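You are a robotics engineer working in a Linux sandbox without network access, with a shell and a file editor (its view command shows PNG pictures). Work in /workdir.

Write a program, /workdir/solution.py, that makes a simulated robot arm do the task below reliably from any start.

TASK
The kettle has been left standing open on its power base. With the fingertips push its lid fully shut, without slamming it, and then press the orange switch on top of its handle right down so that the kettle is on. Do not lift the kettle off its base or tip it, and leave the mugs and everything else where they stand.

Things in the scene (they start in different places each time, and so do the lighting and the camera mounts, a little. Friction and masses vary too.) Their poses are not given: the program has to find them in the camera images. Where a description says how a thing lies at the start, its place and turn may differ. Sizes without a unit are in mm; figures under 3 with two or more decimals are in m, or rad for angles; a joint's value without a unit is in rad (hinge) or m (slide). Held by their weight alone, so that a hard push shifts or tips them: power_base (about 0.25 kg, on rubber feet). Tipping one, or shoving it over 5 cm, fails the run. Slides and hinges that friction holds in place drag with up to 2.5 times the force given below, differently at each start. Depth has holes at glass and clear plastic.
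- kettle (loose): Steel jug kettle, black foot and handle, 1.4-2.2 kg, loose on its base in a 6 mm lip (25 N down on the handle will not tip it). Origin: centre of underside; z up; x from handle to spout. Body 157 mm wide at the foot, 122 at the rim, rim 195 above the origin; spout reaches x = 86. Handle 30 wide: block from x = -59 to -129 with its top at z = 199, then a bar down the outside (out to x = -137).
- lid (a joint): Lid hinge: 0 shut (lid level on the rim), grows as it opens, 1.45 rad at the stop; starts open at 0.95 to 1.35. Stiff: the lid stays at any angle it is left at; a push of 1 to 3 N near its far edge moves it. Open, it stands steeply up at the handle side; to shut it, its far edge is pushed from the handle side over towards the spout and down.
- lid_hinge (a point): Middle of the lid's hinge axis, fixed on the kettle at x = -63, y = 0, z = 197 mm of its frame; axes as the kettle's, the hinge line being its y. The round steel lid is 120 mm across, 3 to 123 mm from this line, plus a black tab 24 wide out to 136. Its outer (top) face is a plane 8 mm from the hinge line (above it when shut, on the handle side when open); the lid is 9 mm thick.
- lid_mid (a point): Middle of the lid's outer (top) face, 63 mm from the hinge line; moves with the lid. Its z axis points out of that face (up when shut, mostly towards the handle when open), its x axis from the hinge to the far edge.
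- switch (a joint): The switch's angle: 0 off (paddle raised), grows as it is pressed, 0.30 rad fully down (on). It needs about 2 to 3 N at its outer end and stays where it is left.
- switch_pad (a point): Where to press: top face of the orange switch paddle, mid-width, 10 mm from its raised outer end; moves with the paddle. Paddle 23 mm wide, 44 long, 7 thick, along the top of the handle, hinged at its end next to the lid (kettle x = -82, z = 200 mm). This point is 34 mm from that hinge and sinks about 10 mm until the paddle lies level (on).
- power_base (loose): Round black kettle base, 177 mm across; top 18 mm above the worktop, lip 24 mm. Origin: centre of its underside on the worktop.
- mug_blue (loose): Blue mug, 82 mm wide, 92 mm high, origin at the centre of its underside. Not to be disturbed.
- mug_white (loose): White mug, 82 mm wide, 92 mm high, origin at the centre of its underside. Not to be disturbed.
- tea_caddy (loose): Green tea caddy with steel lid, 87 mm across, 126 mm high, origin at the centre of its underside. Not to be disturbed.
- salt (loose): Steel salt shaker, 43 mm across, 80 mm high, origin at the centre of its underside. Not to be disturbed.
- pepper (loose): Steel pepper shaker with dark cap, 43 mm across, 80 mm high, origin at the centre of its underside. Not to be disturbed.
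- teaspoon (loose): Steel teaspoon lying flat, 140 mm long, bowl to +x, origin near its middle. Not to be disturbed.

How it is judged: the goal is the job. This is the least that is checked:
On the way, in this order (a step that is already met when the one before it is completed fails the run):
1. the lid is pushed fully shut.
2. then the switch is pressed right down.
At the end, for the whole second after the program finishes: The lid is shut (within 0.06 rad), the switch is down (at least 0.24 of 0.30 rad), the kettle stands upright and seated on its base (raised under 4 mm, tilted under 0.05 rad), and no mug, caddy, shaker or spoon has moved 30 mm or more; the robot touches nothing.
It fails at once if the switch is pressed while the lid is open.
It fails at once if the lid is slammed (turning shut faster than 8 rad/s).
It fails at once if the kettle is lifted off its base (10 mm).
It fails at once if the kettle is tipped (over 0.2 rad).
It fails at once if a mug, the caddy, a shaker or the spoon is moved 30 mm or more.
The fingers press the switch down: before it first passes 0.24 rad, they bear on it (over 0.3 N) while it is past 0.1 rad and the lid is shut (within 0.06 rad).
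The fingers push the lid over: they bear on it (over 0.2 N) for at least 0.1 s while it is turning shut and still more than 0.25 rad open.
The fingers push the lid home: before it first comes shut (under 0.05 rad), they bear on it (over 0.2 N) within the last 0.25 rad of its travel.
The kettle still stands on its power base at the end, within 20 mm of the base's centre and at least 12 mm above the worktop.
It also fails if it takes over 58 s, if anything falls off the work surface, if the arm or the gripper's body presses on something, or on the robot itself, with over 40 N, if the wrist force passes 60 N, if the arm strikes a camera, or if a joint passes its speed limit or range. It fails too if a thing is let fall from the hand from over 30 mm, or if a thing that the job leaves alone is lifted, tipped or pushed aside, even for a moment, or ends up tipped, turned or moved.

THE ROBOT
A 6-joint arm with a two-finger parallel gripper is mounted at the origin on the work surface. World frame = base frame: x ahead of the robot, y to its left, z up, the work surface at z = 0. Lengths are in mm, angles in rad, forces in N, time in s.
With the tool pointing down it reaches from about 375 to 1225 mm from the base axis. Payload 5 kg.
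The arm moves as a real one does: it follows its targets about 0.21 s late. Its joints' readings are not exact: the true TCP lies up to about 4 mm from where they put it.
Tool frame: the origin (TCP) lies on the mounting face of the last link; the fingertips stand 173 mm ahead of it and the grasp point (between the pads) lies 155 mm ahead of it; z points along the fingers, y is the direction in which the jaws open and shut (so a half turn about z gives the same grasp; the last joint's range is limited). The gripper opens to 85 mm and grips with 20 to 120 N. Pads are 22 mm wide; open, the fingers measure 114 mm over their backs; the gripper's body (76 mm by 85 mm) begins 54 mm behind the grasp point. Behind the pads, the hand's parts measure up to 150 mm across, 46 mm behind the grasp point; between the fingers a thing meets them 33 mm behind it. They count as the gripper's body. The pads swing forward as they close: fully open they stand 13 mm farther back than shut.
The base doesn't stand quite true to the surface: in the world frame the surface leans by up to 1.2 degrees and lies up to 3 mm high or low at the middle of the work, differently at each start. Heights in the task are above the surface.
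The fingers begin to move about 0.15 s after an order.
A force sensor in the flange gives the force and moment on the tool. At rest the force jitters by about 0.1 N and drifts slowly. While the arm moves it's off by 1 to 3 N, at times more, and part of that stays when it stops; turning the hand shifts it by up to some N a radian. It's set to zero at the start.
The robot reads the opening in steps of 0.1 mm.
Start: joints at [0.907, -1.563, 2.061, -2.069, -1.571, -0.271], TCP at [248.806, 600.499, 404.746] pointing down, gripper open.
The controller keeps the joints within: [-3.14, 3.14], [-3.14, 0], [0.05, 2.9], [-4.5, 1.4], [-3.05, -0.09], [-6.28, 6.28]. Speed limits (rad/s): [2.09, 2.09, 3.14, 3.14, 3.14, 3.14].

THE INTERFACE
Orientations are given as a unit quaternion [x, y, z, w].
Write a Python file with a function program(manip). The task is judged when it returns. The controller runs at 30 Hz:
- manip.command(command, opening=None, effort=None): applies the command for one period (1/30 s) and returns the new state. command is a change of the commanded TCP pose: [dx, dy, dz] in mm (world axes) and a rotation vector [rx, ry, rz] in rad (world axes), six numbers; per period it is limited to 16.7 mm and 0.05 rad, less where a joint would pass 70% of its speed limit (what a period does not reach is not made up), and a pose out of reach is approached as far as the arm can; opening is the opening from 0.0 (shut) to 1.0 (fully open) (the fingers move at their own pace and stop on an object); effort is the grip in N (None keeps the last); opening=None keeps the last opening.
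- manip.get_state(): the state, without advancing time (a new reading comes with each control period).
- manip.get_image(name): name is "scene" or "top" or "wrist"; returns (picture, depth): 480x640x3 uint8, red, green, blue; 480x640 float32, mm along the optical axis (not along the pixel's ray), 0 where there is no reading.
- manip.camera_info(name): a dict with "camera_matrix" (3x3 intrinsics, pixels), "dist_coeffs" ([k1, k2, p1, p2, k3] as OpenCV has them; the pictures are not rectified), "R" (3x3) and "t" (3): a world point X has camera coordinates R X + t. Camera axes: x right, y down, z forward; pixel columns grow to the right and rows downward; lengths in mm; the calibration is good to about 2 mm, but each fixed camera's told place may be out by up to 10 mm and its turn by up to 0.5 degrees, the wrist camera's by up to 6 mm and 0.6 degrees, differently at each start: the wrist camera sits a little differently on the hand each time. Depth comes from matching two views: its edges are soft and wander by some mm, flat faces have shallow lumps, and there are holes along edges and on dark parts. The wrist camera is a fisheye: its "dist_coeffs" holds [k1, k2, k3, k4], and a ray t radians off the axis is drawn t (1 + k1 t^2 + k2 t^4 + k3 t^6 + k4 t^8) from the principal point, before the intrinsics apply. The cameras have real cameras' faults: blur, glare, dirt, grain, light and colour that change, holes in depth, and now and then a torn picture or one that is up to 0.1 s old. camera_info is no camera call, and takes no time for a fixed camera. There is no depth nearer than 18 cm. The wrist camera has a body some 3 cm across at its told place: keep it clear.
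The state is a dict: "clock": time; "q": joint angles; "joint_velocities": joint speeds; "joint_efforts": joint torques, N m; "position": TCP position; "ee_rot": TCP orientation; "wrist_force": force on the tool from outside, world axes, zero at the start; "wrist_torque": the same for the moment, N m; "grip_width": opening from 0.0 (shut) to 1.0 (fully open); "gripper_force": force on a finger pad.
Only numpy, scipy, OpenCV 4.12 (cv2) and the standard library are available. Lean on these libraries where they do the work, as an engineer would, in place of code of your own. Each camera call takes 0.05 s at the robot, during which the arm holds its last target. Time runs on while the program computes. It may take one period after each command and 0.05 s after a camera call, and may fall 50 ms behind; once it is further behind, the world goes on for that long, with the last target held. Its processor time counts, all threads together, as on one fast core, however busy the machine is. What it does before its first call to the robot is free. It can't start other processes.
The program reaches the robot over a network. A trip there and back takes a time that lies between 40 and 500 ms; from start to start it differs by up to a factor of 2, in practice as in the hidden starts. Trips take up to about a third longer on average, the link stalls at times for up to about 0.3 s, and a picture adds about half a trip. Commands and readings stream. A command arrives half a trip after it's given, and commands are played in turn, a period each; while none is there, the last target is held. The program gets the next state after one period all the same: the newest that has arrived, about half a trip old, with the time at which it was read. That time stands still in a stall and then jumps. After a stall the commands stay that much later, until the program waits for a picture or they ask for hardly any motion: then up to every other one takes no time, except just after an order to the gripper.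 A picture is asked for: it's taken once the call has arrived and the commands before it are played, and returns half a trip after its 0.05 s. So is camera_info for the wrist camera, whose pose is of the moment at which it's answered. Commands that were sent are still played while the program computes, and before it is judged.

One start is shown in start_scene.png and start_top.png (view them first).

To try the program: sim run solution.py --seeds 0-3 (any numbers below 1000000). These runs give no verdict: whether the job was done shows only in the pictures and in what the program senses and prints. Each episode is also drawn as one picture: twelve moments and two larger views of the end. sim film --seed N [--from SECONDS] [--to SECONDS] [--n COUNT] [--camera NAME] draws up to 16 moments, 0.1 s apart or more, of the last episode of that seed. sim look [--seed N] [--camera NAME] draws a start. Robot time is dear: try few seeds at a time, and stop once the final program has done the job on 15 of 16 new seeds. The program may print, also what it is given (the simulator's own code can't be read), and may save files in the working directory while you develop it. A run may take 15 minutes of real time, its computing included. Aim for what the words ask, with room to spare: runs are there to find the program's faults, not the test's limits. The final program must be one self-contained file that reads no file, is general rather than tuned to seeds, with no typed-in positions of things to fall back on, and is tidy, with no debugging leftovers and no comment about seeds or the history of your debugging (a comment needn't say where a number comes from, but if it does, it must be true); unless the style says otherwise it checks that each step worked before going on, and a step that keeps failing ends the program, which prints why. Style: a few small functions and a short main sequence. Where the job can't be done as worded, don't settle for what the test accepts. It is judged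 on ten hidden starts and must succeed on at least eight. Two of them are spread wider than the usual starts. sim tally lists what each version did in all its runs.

View /workdir/start_scene.png

View /workdir/start_top.png

```bash
cd /workdir; ls -la; sim --help; sim run --help; sim look --help; sim film --help; nproc; python3 -c "import matplotlib; print(matplotlib.__version__)"
```

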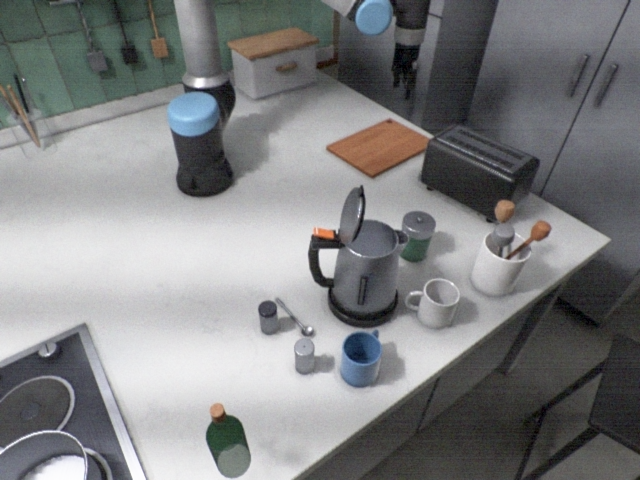

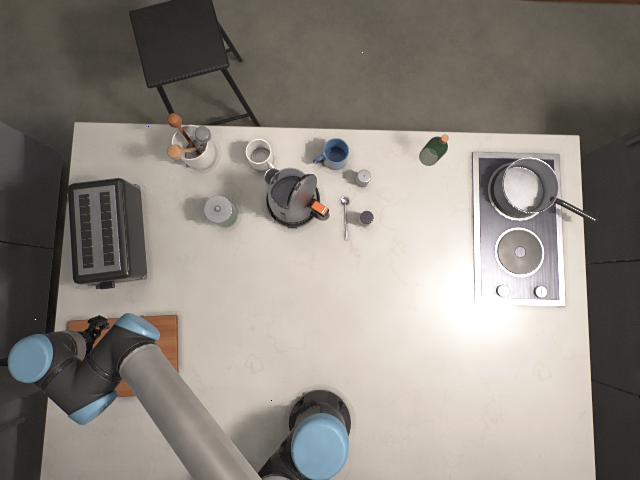

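```text
total 844
drwxr-xr-x  3 agent agent   4096 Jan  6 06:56 .
drwxr-xr-x 23 root  root    4096 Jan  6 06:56 ..
drwxr-xr-x  2 agent agent   4096 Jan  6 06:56 pics
-rw-r--r--  1 agent agent 462651 Jan  1  1970 start_scene.png
-rw-r--r--  1 agent agent 385490 Jan  1  1970 start_top.png
usage: sim [-h] {run,look,film,tally} ...

positional arguments:
  {run,look,film,tally}

options:
  -h, --help            show this help message and exit
usage: sim run [-h] [--seeds SEEDS] [--film] program

positional arguments:
  program

options:
  -h, --help     show this help message and exit
  --seeds SEEDS
  --film
usage: sim look [-h] [--seed SEED] [--camera CAMERA]

options:
  -h, --help       show this help message and exit
  --seed SEED
  --camera CAMERA
usage: sim film [-h] [--seed SEED] [--from START] [--to STOP] [--n N]
                [--camera CAMERA]

options:
  -h, --help       show this help message and exit
  --seed SEED
  --from START
  --to STOP
  --n N
  --camera CAMERA
4
Traceback (most recent call last):
  File "<string>", line 1, in <module>
    import matplotlib; print(matplotlib.__version__)
    ^^^^^^^^^^^^^^^^^
ModuleNotFoundError: No module named 'matplotlib'
```

```bash
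cd /workdir; for s in 1 2 3 4 5 6 7 8; do sim look --seed $s --camera top; done; sim look --seed 1 --camera wrist; ls pics
```

```text
picture: /workdir/pics/look_1.png
picture: /workdir/pics/look_2.png
picture: /workdir/pics/look_3.png
picture: /workdir/pics/look_4.png
picture: /workdir/pics/look_5.png
picture: /workdir/pics/look_6.png
picture: /workdir/pics/look_7.png
picture: /workdir/pics/look_8.png
picture: /workdir/pics/look_9.png
look_1.png
look_2.png
look_3.png
look_4.png
look_5.png
look_6.png
look_7.png
look_8.png
look_9.png
```

```bash
cd /workdir; python3 -c "
import cv2,numpy as np
im=[cv2.imread(f'pics/look_{i}.png') for i in range(1,10)]
print([i.shape for i in im])
im=[cv2.resize(i,(640,480)) for i in im]
cv2.imwrite('m.png',np.vstack([np.hstack(im[i:i+3]) for i in (0,3,6)]))"
```

View /workdir/m.png

```text
[(480, 640, 3), (480, 640, 3), (480, 640, 3), (480, 640, 3), (480, 640, 3), (480, 640, 3), (480, 640, 3), (480, 640, 3), (480, 640, 3)]
```

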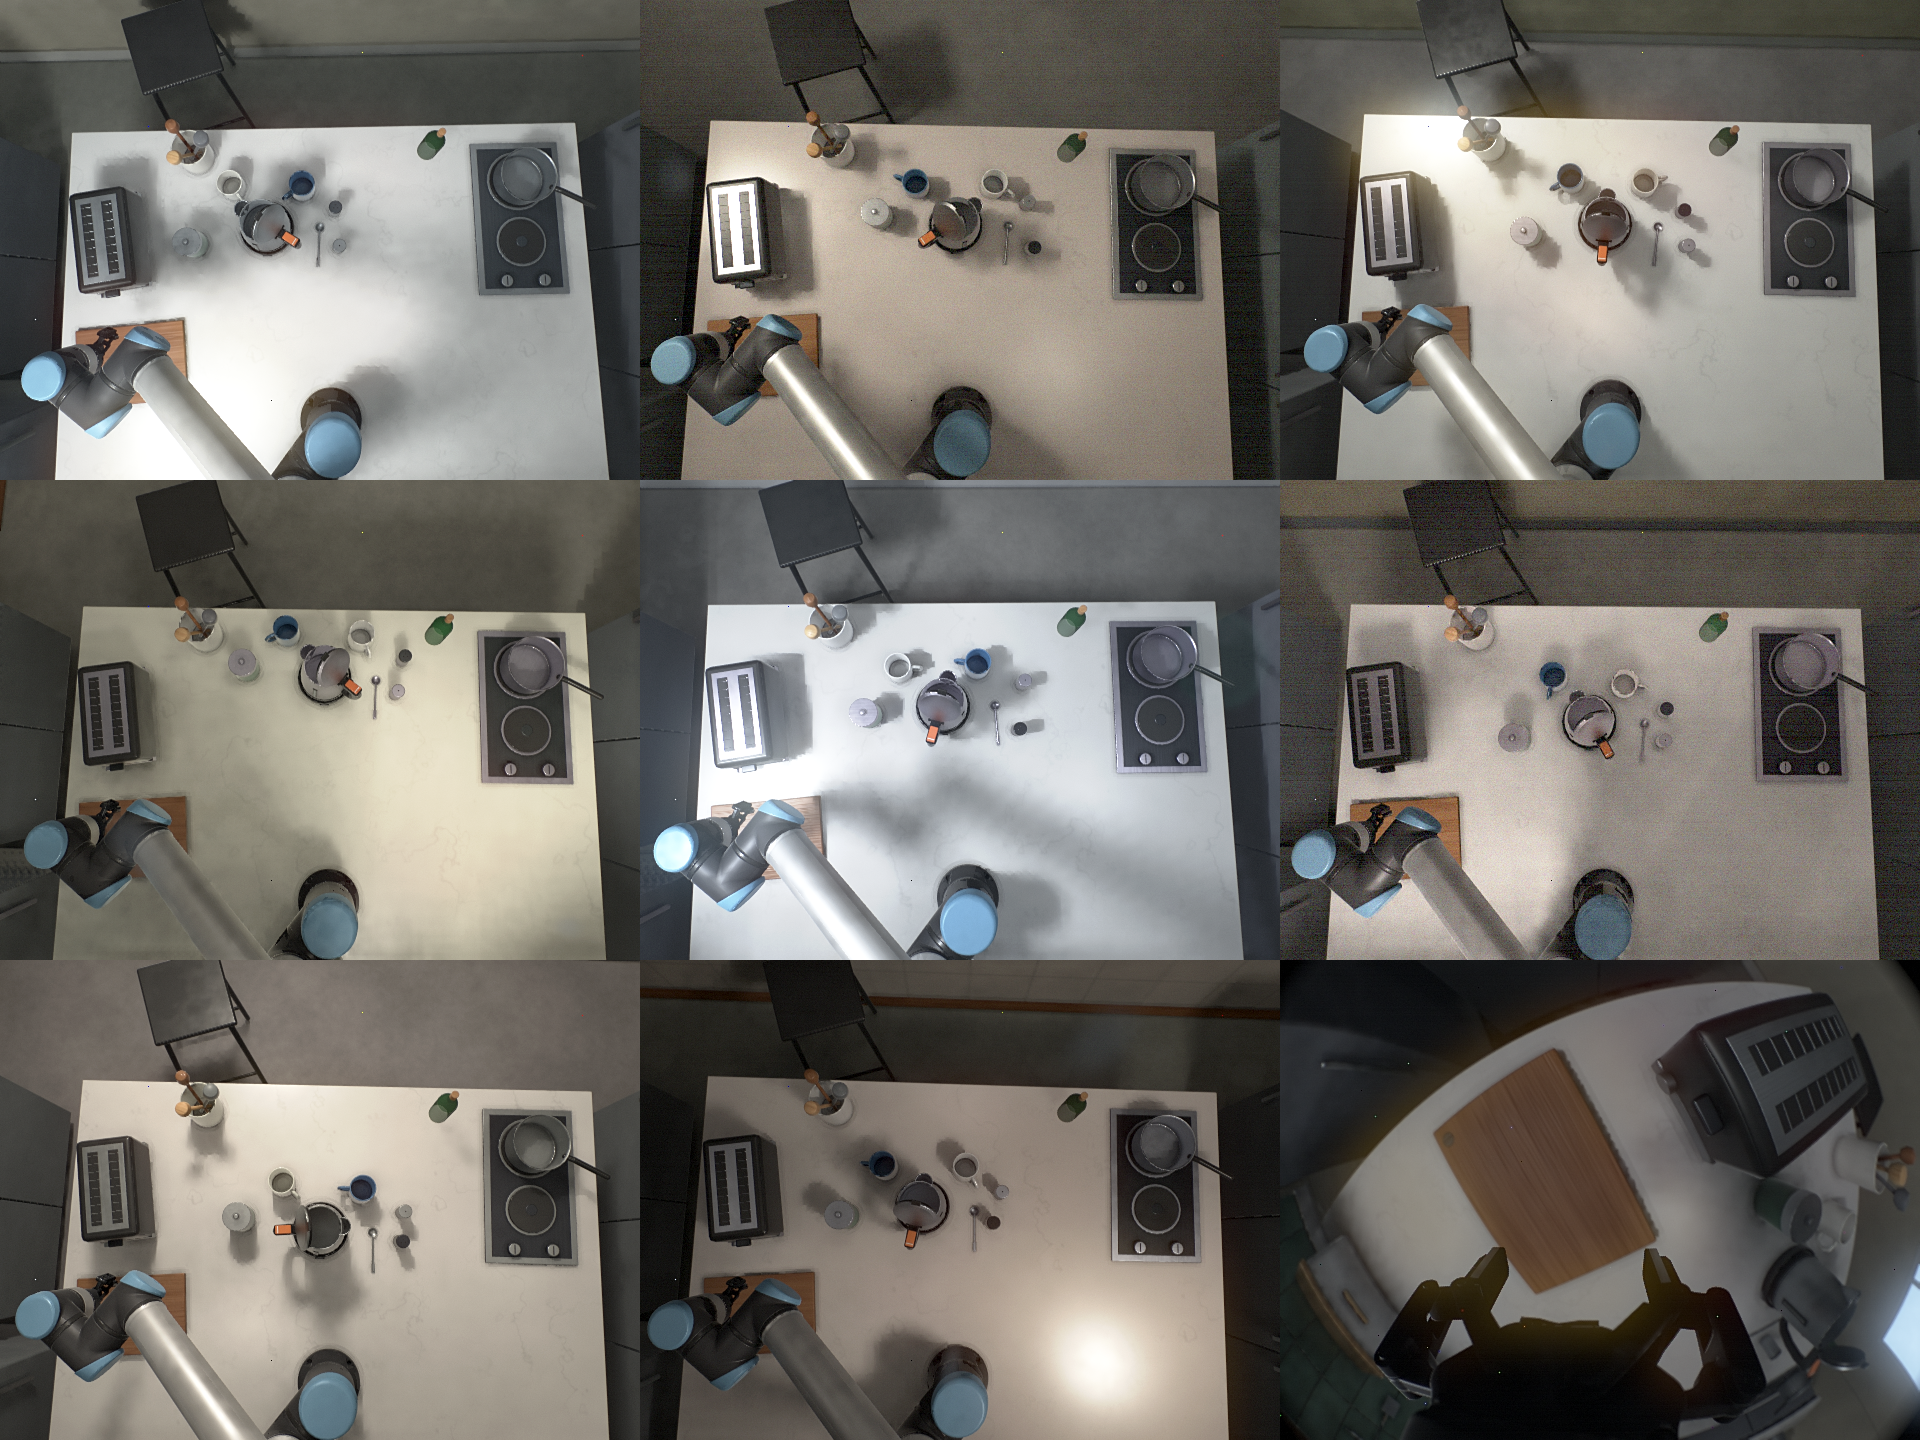

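```bash
cd /workdir; mkdir -p d; cat > cap.py <<'E'
import numpy as np, pickle, time, os
def program(manip):
    out={}
    s=manip.get_state(); print(s)
    for n in ['top','scene','wrist']:
        out[n]=(manip.get_image(n),manip.camera_info(n))
        print(n,out[n][1], manip.get_state()['clock'])
    out['s']=s
    pickle.dump(out,open('d/cap_%d.pkl'%(time.time()*1000),'wb'))
E
sim run cap.py --seeds 1-3; ls d
```

```text
seed 1: ran (2.28 s)
  peaks (forces smoothed over 0.04 s; joint_speed as a share of its limit): {'wrist_N': 0.03, 'joint_speed': 0.0}
  printed:
    {'clock': 0.0, 'q': array([ 0.90700068, -1.56329777,  2.0612008 , -2.06880326, -1.57079888,
           -0.27099762]), 'joint_velocities': array([-9.36281053e-05,  2.06254764e-04, -1.47680040e-03,  3.33977012e-04,
            7.84767691e-05,  9.56870451e-04]), 'joint_efforts': array([-9.10089410e-01, -4.11224167e+01, -4.17769421e+01, -4.14097392e+00,
           -2.68185080e-02,  3.87583690e-03]), 'position': array([248.80626041, 600.49943648, 404.74464483]), 'ee_rot': array([ 8.31497097e-01,  5.55529095e-01,  4.97453519e-05, -1.50306799e-05]), 'wrist_force': array([0., 0., 0.]), 'wrist_torque': array([0.00757438, 0.0050493 , 0.00285411]), 'gripper_force': 0.0, 'grip_width': 1.0004683840749415}
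    top {'camera_matrix': array([[489.59,   0.  , 316.41],
           [  0.  , 489.59, 217.19],
           [  0.  ,   0.  ,   1.  ]]), 'dist_coeffs': array([0., 0., 0., 0., 0.]), 'R': array([[-0.01998835, -0.99978564, -0.00539839],
           [-0.99304107,  0.02047972, -0.11597418],
           [ 0.11605988,  0.00304269, -0.99323756]]), 't': array([  60.16772948,  618.90446696, 1530.14979935])} 0.2
    scene {'camera_matrix': array([[435.06,   0.  , 317.55],
           [  0.  , 434.46, 239.66],
           [  0.  ,   0.  ,   1.  ]]), 'dist_coeffs': array([-0.05533,  0.06123, -0.00026,  0.00124, -0.02078]), 'R': array([[ 0.63721567,  0.77068199, -0.00233655],
           [ 0.51099522, -0.42476698, -0.74729974],
           [-0.57692294,  0.47499714, -0.66448299]]), 't': array([-420.09908707, -164.37041295, 1424.45313127])} 0.4833
    wrist {'camera_matrix': array([[247.98 ,   0.   , 318.444],
           [  0.   , 248.108, 239.408],
           [  0.   ,   0.   ,   1.   ]]), 'dist_coeffs': array([-0.02317,  0.00144, -0.00121, -0.00016]), 'R': array([[ 9.23902824e-01, -3.82627163e-01,  1.58337387e-04],
           [-3.64400550e-01, -8.79765956e-01,  3.05326221e-01],
           [-1.16686806e-01, -2.82149456e-01, -9.52247801e-01]]), 't': array([-12.40761236, 578.85755916, 578.27305613])} 0.9083
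seed 2: ran (2.49 s)
  peaks (forces smoothed over 0.04 s; joint_speed as a share of its limit): {'wrist_N': 0.03, 'joint_speed': 0.0}
  printed:
    {'clock': 0.0, 'q': array([ 0.90700683, -1.56329761,  2.06120353, -2.06879901, -1.57080396,
           -0.27099415]), 'joint_velocities': array([-4.02958068e-04, -4.76160485e-04,  7.37571480e-04,  3.13675403e-05,
            9.61373289e-04, -1.07823774e-03]), 'joint_efforts': array([ 1.73113551e-01, -4.29357678e+01, -4.12429188e+01, -4.09224390e+00,
           -1.77861155e-02, -3.03416928e-03]), 'position': array([248.80209764, 600.49940246, 404.74233537]), 'ee_rot': array([ 8.31496352e-01,  5.55530210e-01,  4.71477138e-05, -1.15025655e-05]), 'wrist_force': array([0., 0., 0.]), 'wrist_torque': array([-0.00011628,  0.00110039,  0.0008298 ]), 'gripper_force': 0.0, 'grip_width': 1.0004683840749415}
    top {'camera_matrix': array([[489.59,   0.  , 316.41],
           [  0.  , 489.59, 217.19],
           [  0.  ,   0.  ,   1.  ]]), 'dist_coeffs': array([0., 0., 0., 0., 0.]), 'R': array([[ 0.01382883, -0.99987828,  0.00722358],
           [-0.99078099, -0.01467598, -0.13467605],
           [ 0.13476567, -0.00529457, -0.99086335]]), 't': array([  16.57261814,  632.97260667, 1526.61311015])} 0.2333
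    scene {'camera_matrix': array([[435.06,   0.  , 317.55],
           [  0.  , 434.46, 239.66],
           [  0.  ,   0.  ,   1.  ]]), 'dist_coeffs': array([-0.05533,  0.06123, -0.00026,  0.00124, -0.02078]), 'R': array([[ 0.61085526,  0.79174136, -0.00121707],
           [ 0.55024765, -0.42563898, -0.71837245],
           [-0.56928322,  0.4381519 , -0.69565763]]), 't': array([-392.56065721, -205.28927662, 1436.07119569])} 0.575
    wrist {'camera_matrix': array([[247.98 ,   0.   , 318.444],
           [  0.   , 248.108, 239.408],
           [  0.   ,   0.   ,   1.   ]]), 'dist_coeffs': array([-0.02317,  0.00144, -0.00121, -0.00016]), 'R': array([[ 9.23902872e-01, -3.82627049e-01,  1.58188619e-04],
           [-3.64400415e-01, -8.79766058e-01,  3.05326089e-01],
           [-1.16686852e-01, -2.82149295e-01, -9.52247843e-01]]), 't': array([-12.40984514, 578.86170523, 578.27134448])} 1.1
seed 3: ran (2.47 s)
  peaks (forces smoothed over 0.04 s; joint_speed as a share of its limit): {'wrist_N': 0.03, 'joint_speed': 0.0}
  printed:
    {'clock': 0.0, 'q': array([ 0.90700234, -1.56329835,  2.06119912, -2.06879957, -1.57079305,
           -0.27100028]), 'joint_velocities': array([-5.30042214e-04,  4.92206378e-04,  5.24174356e-05,  7.44856451e-04,
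           -2.82482360e-04, -3.43895997e-04]), 'joint_efforts': array([ 1.04896933e+00, -4.32167748e+01, -4.11560250e+01, -4.07959858e+00,
            2.09519729e-02, -5.28718497e-04]), 'position': array([248.80478563, 600.50034139, 404.74560868]), 'ee_rot': array([ 8.31495896e-01,  5.55530892e-01,  4.81536541e-05, -1.75773845e-05]), 'wrist_force': array([0., 0., 0.]), 'wrist_torque': array([-0.00596289,  0.00093395,  0.00454566]), 'gripper_force': 0.0, 'grip_width': 1.0004683840749415}
    top {'camera_matrix': array([[489.59,   0.  , 316.41],
           [  0.  , 489.59, 217.19],
           [  0.  ,   0.  ,   1.  ]]), 'dist_coeffs': array([0., 0., 0., 0., 0.]), 'R': array([[ 0.02357028, -0.99968833, -0.00822692],
           [-0.99199695, -0.0223663 , -0.12426508],
           [ 0.12404234,  0.01109004, -0.99221495]]), 't': array([  33.87051336,  603.05249456, 1529.76179944])} 0.225
    scene {'camera_matrix': array([[435.06,   0.  , 317.55],
           [  0.  , 434.46, 239.66],
           [  0.  ,   0.  ,   1.  ]]), 'dist_coeffs': array([-0.05533,  0.06123, -0.00026,  0.00124, -0.02078]), 'R': array([[ 0.6136675 ,  0.7894822 ,  0.0114045 ],
           [ 0.5640756 , -0.42825978, -0.70598319],
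           [-0.55247707,  0.43967194, -0.70813676]]), 't': array([-393.30410861, -219.89530105, 1432.36645359])} 0.5667
    wrist {'camera_matrix': array([[247.98 ,   0.   , 318.444],
           [  0.   , 248.108, 239.408],
           [  0.   ,   0.   ,   1.   ]]), 'dist_coeffs': array([-0.02317,  0.00144, -0.00121, -0.00016]), 'R': array([[ 9.23902884e-01, -3.82627020e-01,  1.58194818e-04],
           [-3.64400387e-01, -8.79766062e-01,  3.05326111e-01],
           [-1.16686846e-01, -2.82149321e-01, -9.52247836e-01]]), 't': array([-12.40859063, 578.85856611, 578.27432266])} 1.0667
3 run
cap_1799218623228.pkl
cap_1799218623295.pkl
cap_1799218623313.pkl
```

```bash
cd /workdir; cat > v.py <<'E'
import pickle,glob,cv2,numpy as np
from scipy.spatial.transform import Rotation as Ro
def cloud(dep,c):
    v,u=np.mgrid[:480,:640]; p=np.stack([u,v],-1).reshape(-1,1,2).astype(np.float64)
    f=cv2.fisheye.undistortPoints if len(c['dist_coeffs'])==4 else cv2.undistortPoints
    xy=f(p,c['camera_matrix'],c['dist_coeffs']).reshape(480,640,2)
    X=np.dstack([xy,np.ones((480,640))])*dep[...,None]
    return (X-c['t'])@c['R']
if __name__=='__main__':
  rows=[]
  for f in sorted(glob.glob('d/cap*')):
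    o=pickle.load(open(f,'rb')); r=[]
    for n in ['top','scene','wrist']:
        (im,dep),c=o[n]; W=cloud(dep,c)
        z=cv2.applyColorMap(np.clip((W[...,2]+20)/370*255,0,255).astype(np.uint8),cv2.COLORMAP_TURBO); z[dep==0]=0
        r.append(z)
        print(n,-c['R'].T@c['t'])
    R=Ro.from_quat(o['s']['ee_rot']).as_matrix()
    print(R.T@(-c['R'].T@c['t']-o['s']['position']), (c['R']@R).round(3))
    rows.append(np.hstack(r))
  cv2.imwrite('m.png',np.vstack(rows))
E
python3 v.py
```

View /workdir/m.png

```text
top [ 407.6726601    30.38288699 1593.06954282]
scene [1156.74514989 -413.43705812  863.5543873 ]
wrist [289.87762449 667.67196647 373.92180058]
[77.77447177 12.23277911 30.83185217] [[ 0.     1.    -0.   ]
 [-0.952  0.    -0.305]
 [-0.305  0.     0.952]]
top [ 438.21121077   42.82406635 1591.90399756]
scene [1173.4859029  -422.66749051  822.70932106]
wrist [289.87627673 667.67111301 373.92081932]
[77.77349742 12.22963058 30.83192864] [[ 0.     1.    -0.   ]
 [-0.952  0.    -0.305]
 [-0.305  0.     0.952]]
top [ 421.17301183   33.94285821 1597.79151864]
scene [1170.28891035 -405.78992884  851.06194588]
wrist [289.87959991 667.67339005 373.91802266]
[77.77871909 12.23577841 30.83181212] [[ 0.     1.    -0.   ]
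 [-0.952  0.    -0.305]
 [-0.305  0.     0.952]]
```

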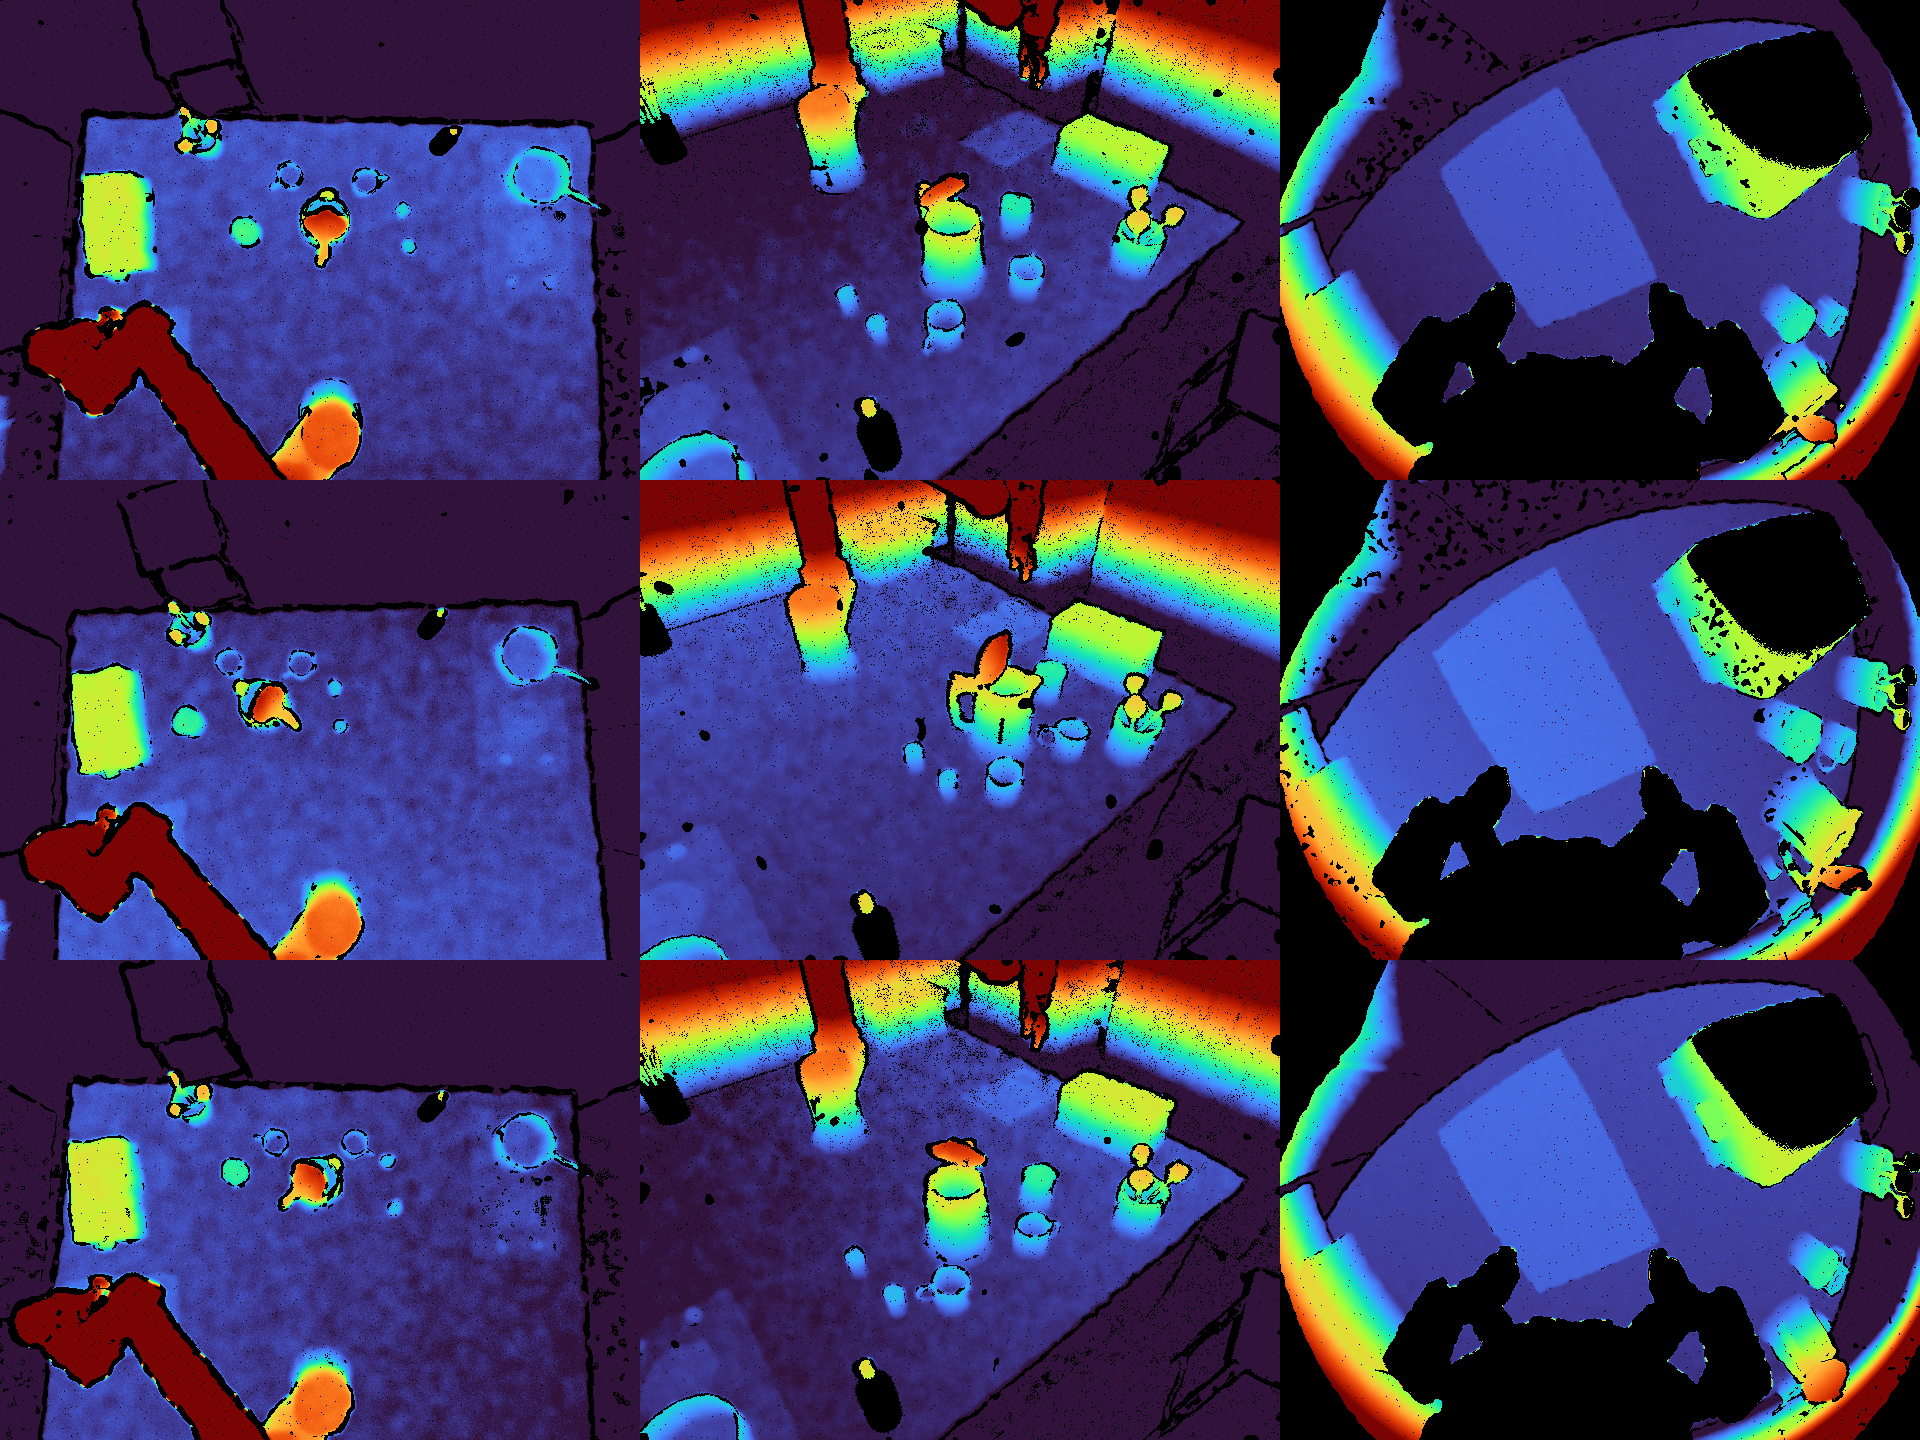

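```bash
cd /workdir; cat > a.py <<'E'
from v import *
rows=[]
for f in sorted(glob.glob('d/cap*')):
    o=pickle.load(open(f,'rb'))
    (im,dep),c=o['top']; W=cloud(dep,c)
    hsv=cv2.cvtColor(im,cv2.COLOR_RGB2HSV)
    r,g,b=im.astype(float).transpose(2,0,1)
    m=((r-b)/(r+b+20)>0.25)&(r>1.25*g)&(W[...,2]>150)&(dep>0)
    n,l,st,ce=cv2.connectedComponentsWithStats(m.astype(np.uint8))
    for i in range(1,n):
        if st[i,4]>8: print(st[i],np.median(W[l==i],0).round(),np.median(im[l==i],0),np.median(hsv[l==i],0))
    print()
    u,v=ce[1:][np.argmax([st[i,4]*(st[i,1]>190) for i in range(1,n)])].astype(int)
    z=cv2.applyColorMap(np.clip((W[...,2]+20)/370*255,0,255).astype(np.uint8),cv2.COLORMAP_TURBO); z[dep==0]=0
    rows.append(np.vstack([cv2.resize(x[v-70:v+30,u-50:u+50],None,fx=5,fy=5,interpolation=0) for x in (im[...,::-1],z)]))
cv2.imwrite('m.png',np.hstack(rows))
E
python3 a.py
```

View /workdir/m.png

```text
[451 129   6   6  28] [ 840. -345.  213.] [136.5 100.5  71.5] [ 13.  122.  136.5]
[322 212   8   4  19] [575.  20. 329.] [52. 36. 21.] [ 14. 155.  52.]
[318 235  13  24 174] [492.  25. 228.] [197.  119.5  69. ] [ 11. 164. 197.]
[318 259   7   5  26] [458.  30. 219.] [138.   81.5  50.5] [ 11. 159. 138.]
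[ 99 314   3   5   9] [291. 635. 227.] [119.  88.  62.] [ 13. 120. 119.]

[168 122   9  11  68] [876. 462. 203.] [143. 103.  78.] [ 11. 116. 143.]
[438 130   6   6  23] [ 847. -325.  180.] [174. 134.  96.] [ 14. 113. 174.]
[282 232  13  12 101] [543. 128. 224.] [217. 127.  80.] [ 10. 161. 217.]
[293 241   4   5  10] [527. 110. 222.] [201. 122.  81.] [ 10.  146.5 201. ]

[169 112  10  15  81] [895. 445. 213.] [131.  90.  58.] [ 14. 141. 131.]
[439 133   5   7  18] [ 859. -338.  198.] [139.5 104.   69. ] [ 15.  131.  139.5]
[170 144  11  12  67] [800. 440. 219.] [188. 145.  95.] [ 16. 124. 188.]
[296 225   6   8  16] [572.  75. 238.] [70.  48.5 34. ] [ 13. 141.  70.]
[303 226   9   7  24] [569.  57. 246.] [82.  57.  41.5] [ 12. 126.  82.]
[283 231  13  15  96] [548. 103. 220.] [180. 102.  56.] [ 11.  171.5 180. ]
[148 320  12   7  26] [308. 469. 226.] [139.   98.5  63. ] [ 14.  138.5 139. ]
[101 329  10   7  24] [281. 615. 189.] [127.   90.   51.5] [ 14. 153. 127.]
[ 95 332   3   6   9] [284. 588. 303.] [26.  1.  2.] [ 12. 255.  26.]
[ 69 347   9   4  15] [274. 555. 494.] [15.  6.  0.] [  9. 255.  15.]
```

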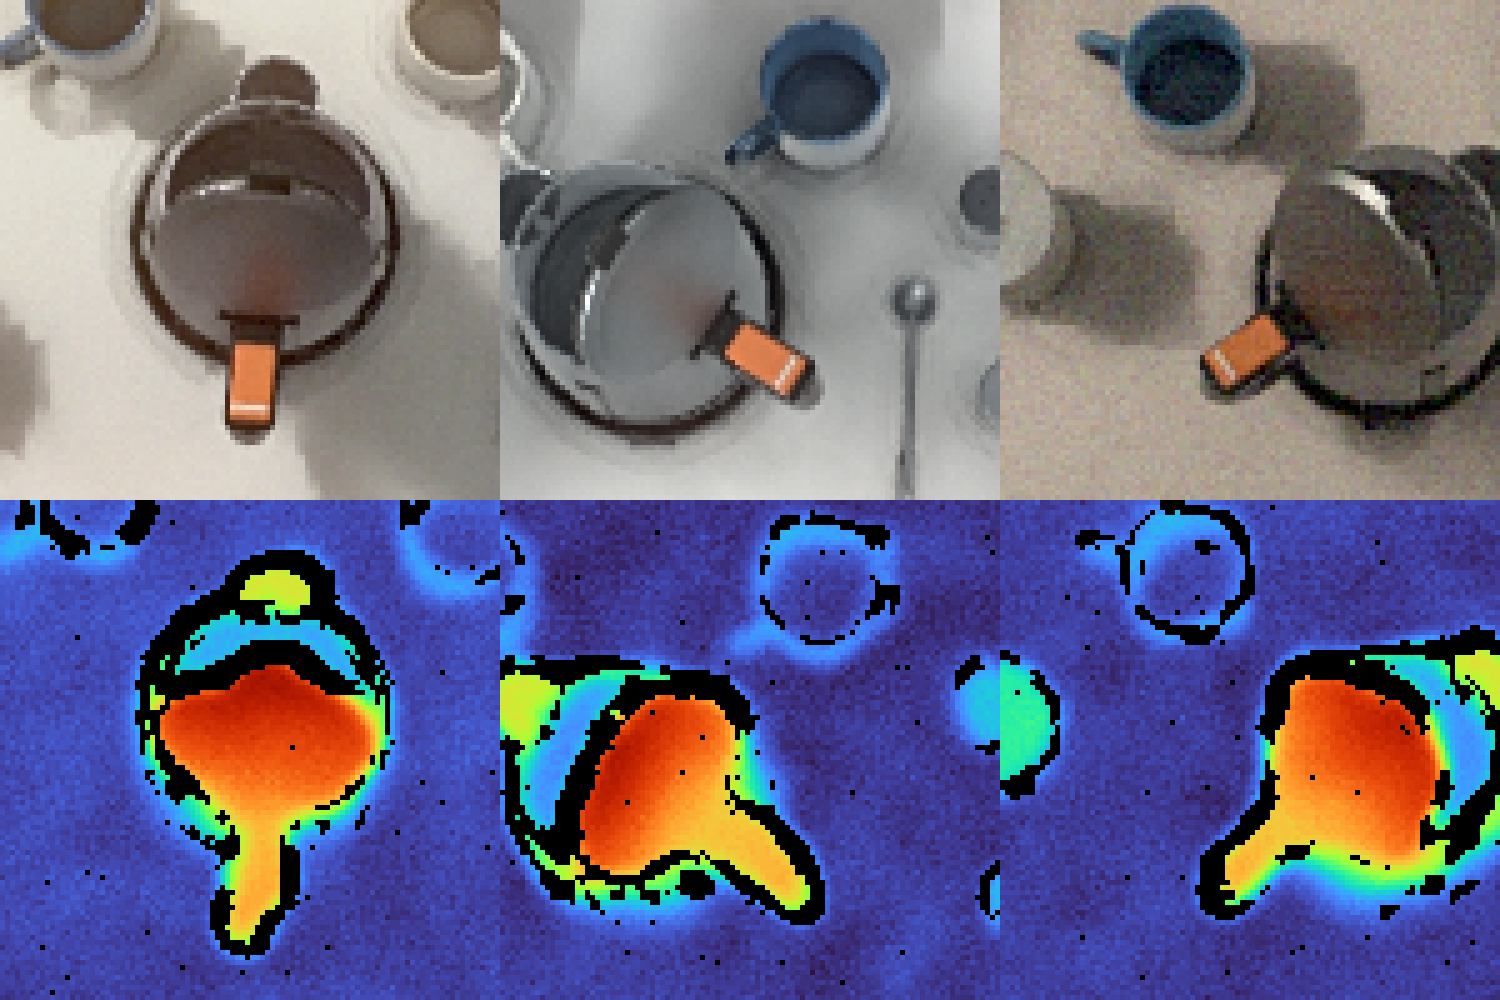

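```bash
cd /workdir; cat > cap2.py <<'E'
import numpy as np, pickle, time, cv2
from scipy.spatial.transform import Rotation
FINGER=173.
class Hand:
    def __init__(self, manip):
        self.manip=manip
        s=self.state=manip.get_state()
        self.rot=Rotation.from_quat(s['ee_rot']); self.tip=self.measured_tip()
    def measured_tip(self):
        return self.state['position']+Rotation.from_quat(self.state['ee_rot']).apply([0,0,FINGER])
    def step(self,tip,rot,**grip):
        shift=tip-rot.apply([0,0,FINGER])-self.tip+self.rot.apply([0,0,FINGER])
        self.state=self.manip.command(np.r_[shift,(rot*self.rot.inv()).as_rotvec()],**grip)
        self.tip,self.rot=tip,rot
    def move(self,tip,rot,speed=250):
        t0,r0=self.tip,self.rot; turn=(rot*r0.inv()).as_rotvec()
        T=max(np.linalg.norm(tip-t0)/speed,np.linalg.norm(turn)/.8,.5)
        for s in .5-.5*np.cos(np.linspace(0,np.pi,int(T*30)+1)[1:]):
            self.step(t0+s*(tip-t0),Rotation.from_rotvec(s*turn)*r0)
    def settle(self):
        for i in range(60):
            self.step(self.tip,self.rot)
            if i>8 and np.abs(self.state['joint_velocities']).max()<.005: break
        print('settle',i,self.measured_tip()-self.tip,self.state['wrist_force'],self.state['clock'],self.state['q'].round(2))
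def rays(c):
    v,u=np.mgrid[:480,:640]; p=np.stack([u,v],-1).reshape(-1,1,2).astype(np.float32)
    f=cv2.fisheye.undistortPoints if len(c['dist_coeffs'])==4 else cv2.undistortPoints
    xy=f(p,c['camera_matrix'],c['dist_coeffs']).reshape(480,640,2)
    return np.dstack([xy,np.ones((480,640))])@c['R'], -c['R'].T@c['t']
def ori(yaw,tilt): return Rotation.from_euler('ZY',[yaw,np.pi-tilt])
def program(manip):
    h=Hand(manip); out={}
    (im,dep),c=out['top']=manip.get_image('top'),manip.camera_info('top')
    d,o=rays(c); W=o+d*dep[...,None]
    r,g,b=cv2.blur(im,(3,3)).astype(float).transpose(2,0,1)
    m=((r-b)/(r+b+20)>0.25)&(r>1.3*g)
    n,l,st,ce=cv2.connectedComponentsWithStats(cv2.morphologyEx(m.astype(np.uint8),cv2.MORPH_CLOSE,np.ones((3,3))))
    tall=W[(dep>0)&(W[...,2]>255)&(W[...,2]<360)]
    best=[]
    for i in range(1,n):
        if not 40<st[i,4]<400: continue
        q=d[int(ce[i,1]),int(ce[i,0])]; p=o+q*(227-o[2])/q[2]
        t=tall[np.linalg.norm(tall[:,:2]-p[:2],axis=1)<140]
        if len(t): print(st[i],p.round(),len(t),(t.mean(0)-p).round(),im[l==i].mean(0).round())
        if len(t)>150 and (W[dep>0][:,2][np.linalg.norm(W[dep>0][:,:2]-p[:2],axis=1)<140]>400).sum()<50: best.append((st[i,4]*((r-b)/(r+b))[l==i].mean()**2,p,t.mean(0)-p))
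    _,p,e=max(best,key=lambda x:x[0]); yaw=np.arctan2(e[1],e[0]); print(p,yaw)
    f=np.array([np.cos(yaw),np.sin(yaw),0])
    h.move(h.tip+[0,0,190],h.rot)
    tip=p+74*f; tip[2]=425
    h.move((tip+h.tip)/2,ori(np.pi*1.25+yaw/2+np.pi/2*0+ (-np.pi*0.0),0) if 0 else Rotation.from_euler('z',(yaw-np.arctan2(*(-h.rot.apply([1,0,0]))[1::-1]))/2)*h.rot)
    h.move(tip,ori(yaw,.45)); h.settle()
    out['wrist']=[(manip.get_image('wrist'),manip.camera_info('wrist')) for i in range(2)]
    out['s']=h.state; out['coarse']=p,yaw
    pickle.dump(out,open('d/w_%d_%d.pkl'%(p[0],p[1]),'wb'))
E
sim run cap2.py --seeds 4-7; ls d
```

```text
seed 4: ran (7.86 s, 0.14 s of it while the program computed)
  peaks (forces smoothed over 0.04 s; joint_speed as a share of its limit): {'wrist_N': 2.06, 'joint_speed': 0.57}
  printed:
    [345 199  16  15 139] [634. -54. 227.] 573 [46. 64. 53.] [164.  95.  63.]
    [114 320  19  19 109] [296. 575. 227.] 263 [-6.  7. 81.] [89. 62. 43.]
    [ 80 322  21  14 235] [289. 669. 227.] 263 [ -1. -83.  81.] [84. 57. 38.]
    [634.16314399 -54.23980323 227.        ] 0.9426973789514553
    settle 26 [-0.03330854  0.04529194  0.00449539] [5.19713616 2.8078385  0.73241761] 5.65 [-0.45 -1.72  1.92 -1.85 -1.13 -4.51]
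seed 5: ran (6.58 s, 0.1 s of it while the program computed)
  peaks (forces smoothed over 0.04 s; joint_speed as a share of its limit): {'wrist_N': 1.84, 'joint_speed': 0.53}
  printed:
    [288 246  10  12  84] [498.  95. 227.] 719 [ 70. -25.  58.] [233. 146. 116.]
    [497.73291576  95.44677579 227.        ] -0.33634838676989576
    settle 23 [-0.02932613  0.0566129  -0.00097816] [-3.38265773 -2.6308055  -0.91914025] 4.3 [-0.14 -1.97  2.17 -2.21 -1.66 -2.96]
seed 6: ran (7.45 s, 0.09 s of it while the program computed)
  peaks (forces smoothed over 0.04 s; joint_speed as a share of its limit): {'wrist_N': 2.37, 'joint_speed': 0.62}
  printed:
    [319 261  13  17 144] [467.  -5. 227.] 614 [58. 38. 66.] [154.  92.  58.]
    [467.35930366  -5.34787227 227.        ] 0.571926179538228
    settle 28 [-0.02199515  0.04102357 -0.0033293 ] [-4.49571547 -4.33763183 -1.47055487] 5.225 [-0.5  -2.08  2.18 -1.9  -1.18 -4.17]
seed 7: ran (6.43 s, 0.14 s of it while the program computed)
  peaks (forces smoothed over 0.04 s; joint_speed as a share of its limit): {'wrist_N': 1.86, 'joint_speed': 0.34}
  printed:
    /workdir/cap2.py:45: RuntimeWarning: invalid value encountered in divide
      if len(t)>150 and (W[dep>0][:,2][np.linalg.norm(W[dep>0][:,:2]-p[:2],axis=1)<140]>400).sum()<50: best.append((st[i,4]*((r-b)/(r+b))[l==i].mean()**2,p,t.mean(0)-p))
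    [274 265  18   9 151] [449. 134. 227.] 320 [  3. -66.  74.] [183. 112.  72.]
    [ 78 319  19   9 143] [289. 664. 227.] 250 [ -0. -85.  87.] [105.  73.  49.]
    [103 325  10  14  51] [270. 604. 227.] 248 [ 19. -26.  87.] [59. 40. 27.]
    [121 378  19  16 176] [126. 530. 227.] 19 [ 89.  30. 102.] [107.  73.  50.]
    [449.19624094 134.38427266 227.        ] -1.5221777187377357
    settle 21 [-0.05010827  0.13544341 -0.00952923] [-0.94663152  1.71720726 -0.98649795] 4.1 [ 0.03 -1.97  2.08 -1.69 -2.02 -1.59]
seed 4 drawn, picture: /workdir/pics/film_7_4.png
seed 5 drawn, picture: /workdir/pics/film_7_5.png
seed 6 drawn, picture: /workdir/pics/film_7_6.png
seed 7 drawn, picture: /workdir/pics/film_7_7.png
4 run
cap_1799218623228.pkl
cap_1799218623295.pkl
cap_1799218623313.pkl
w_449_134.pkl
w_467_-5.pkl
w_497_95.pkl
w_634_-54.pkl
```

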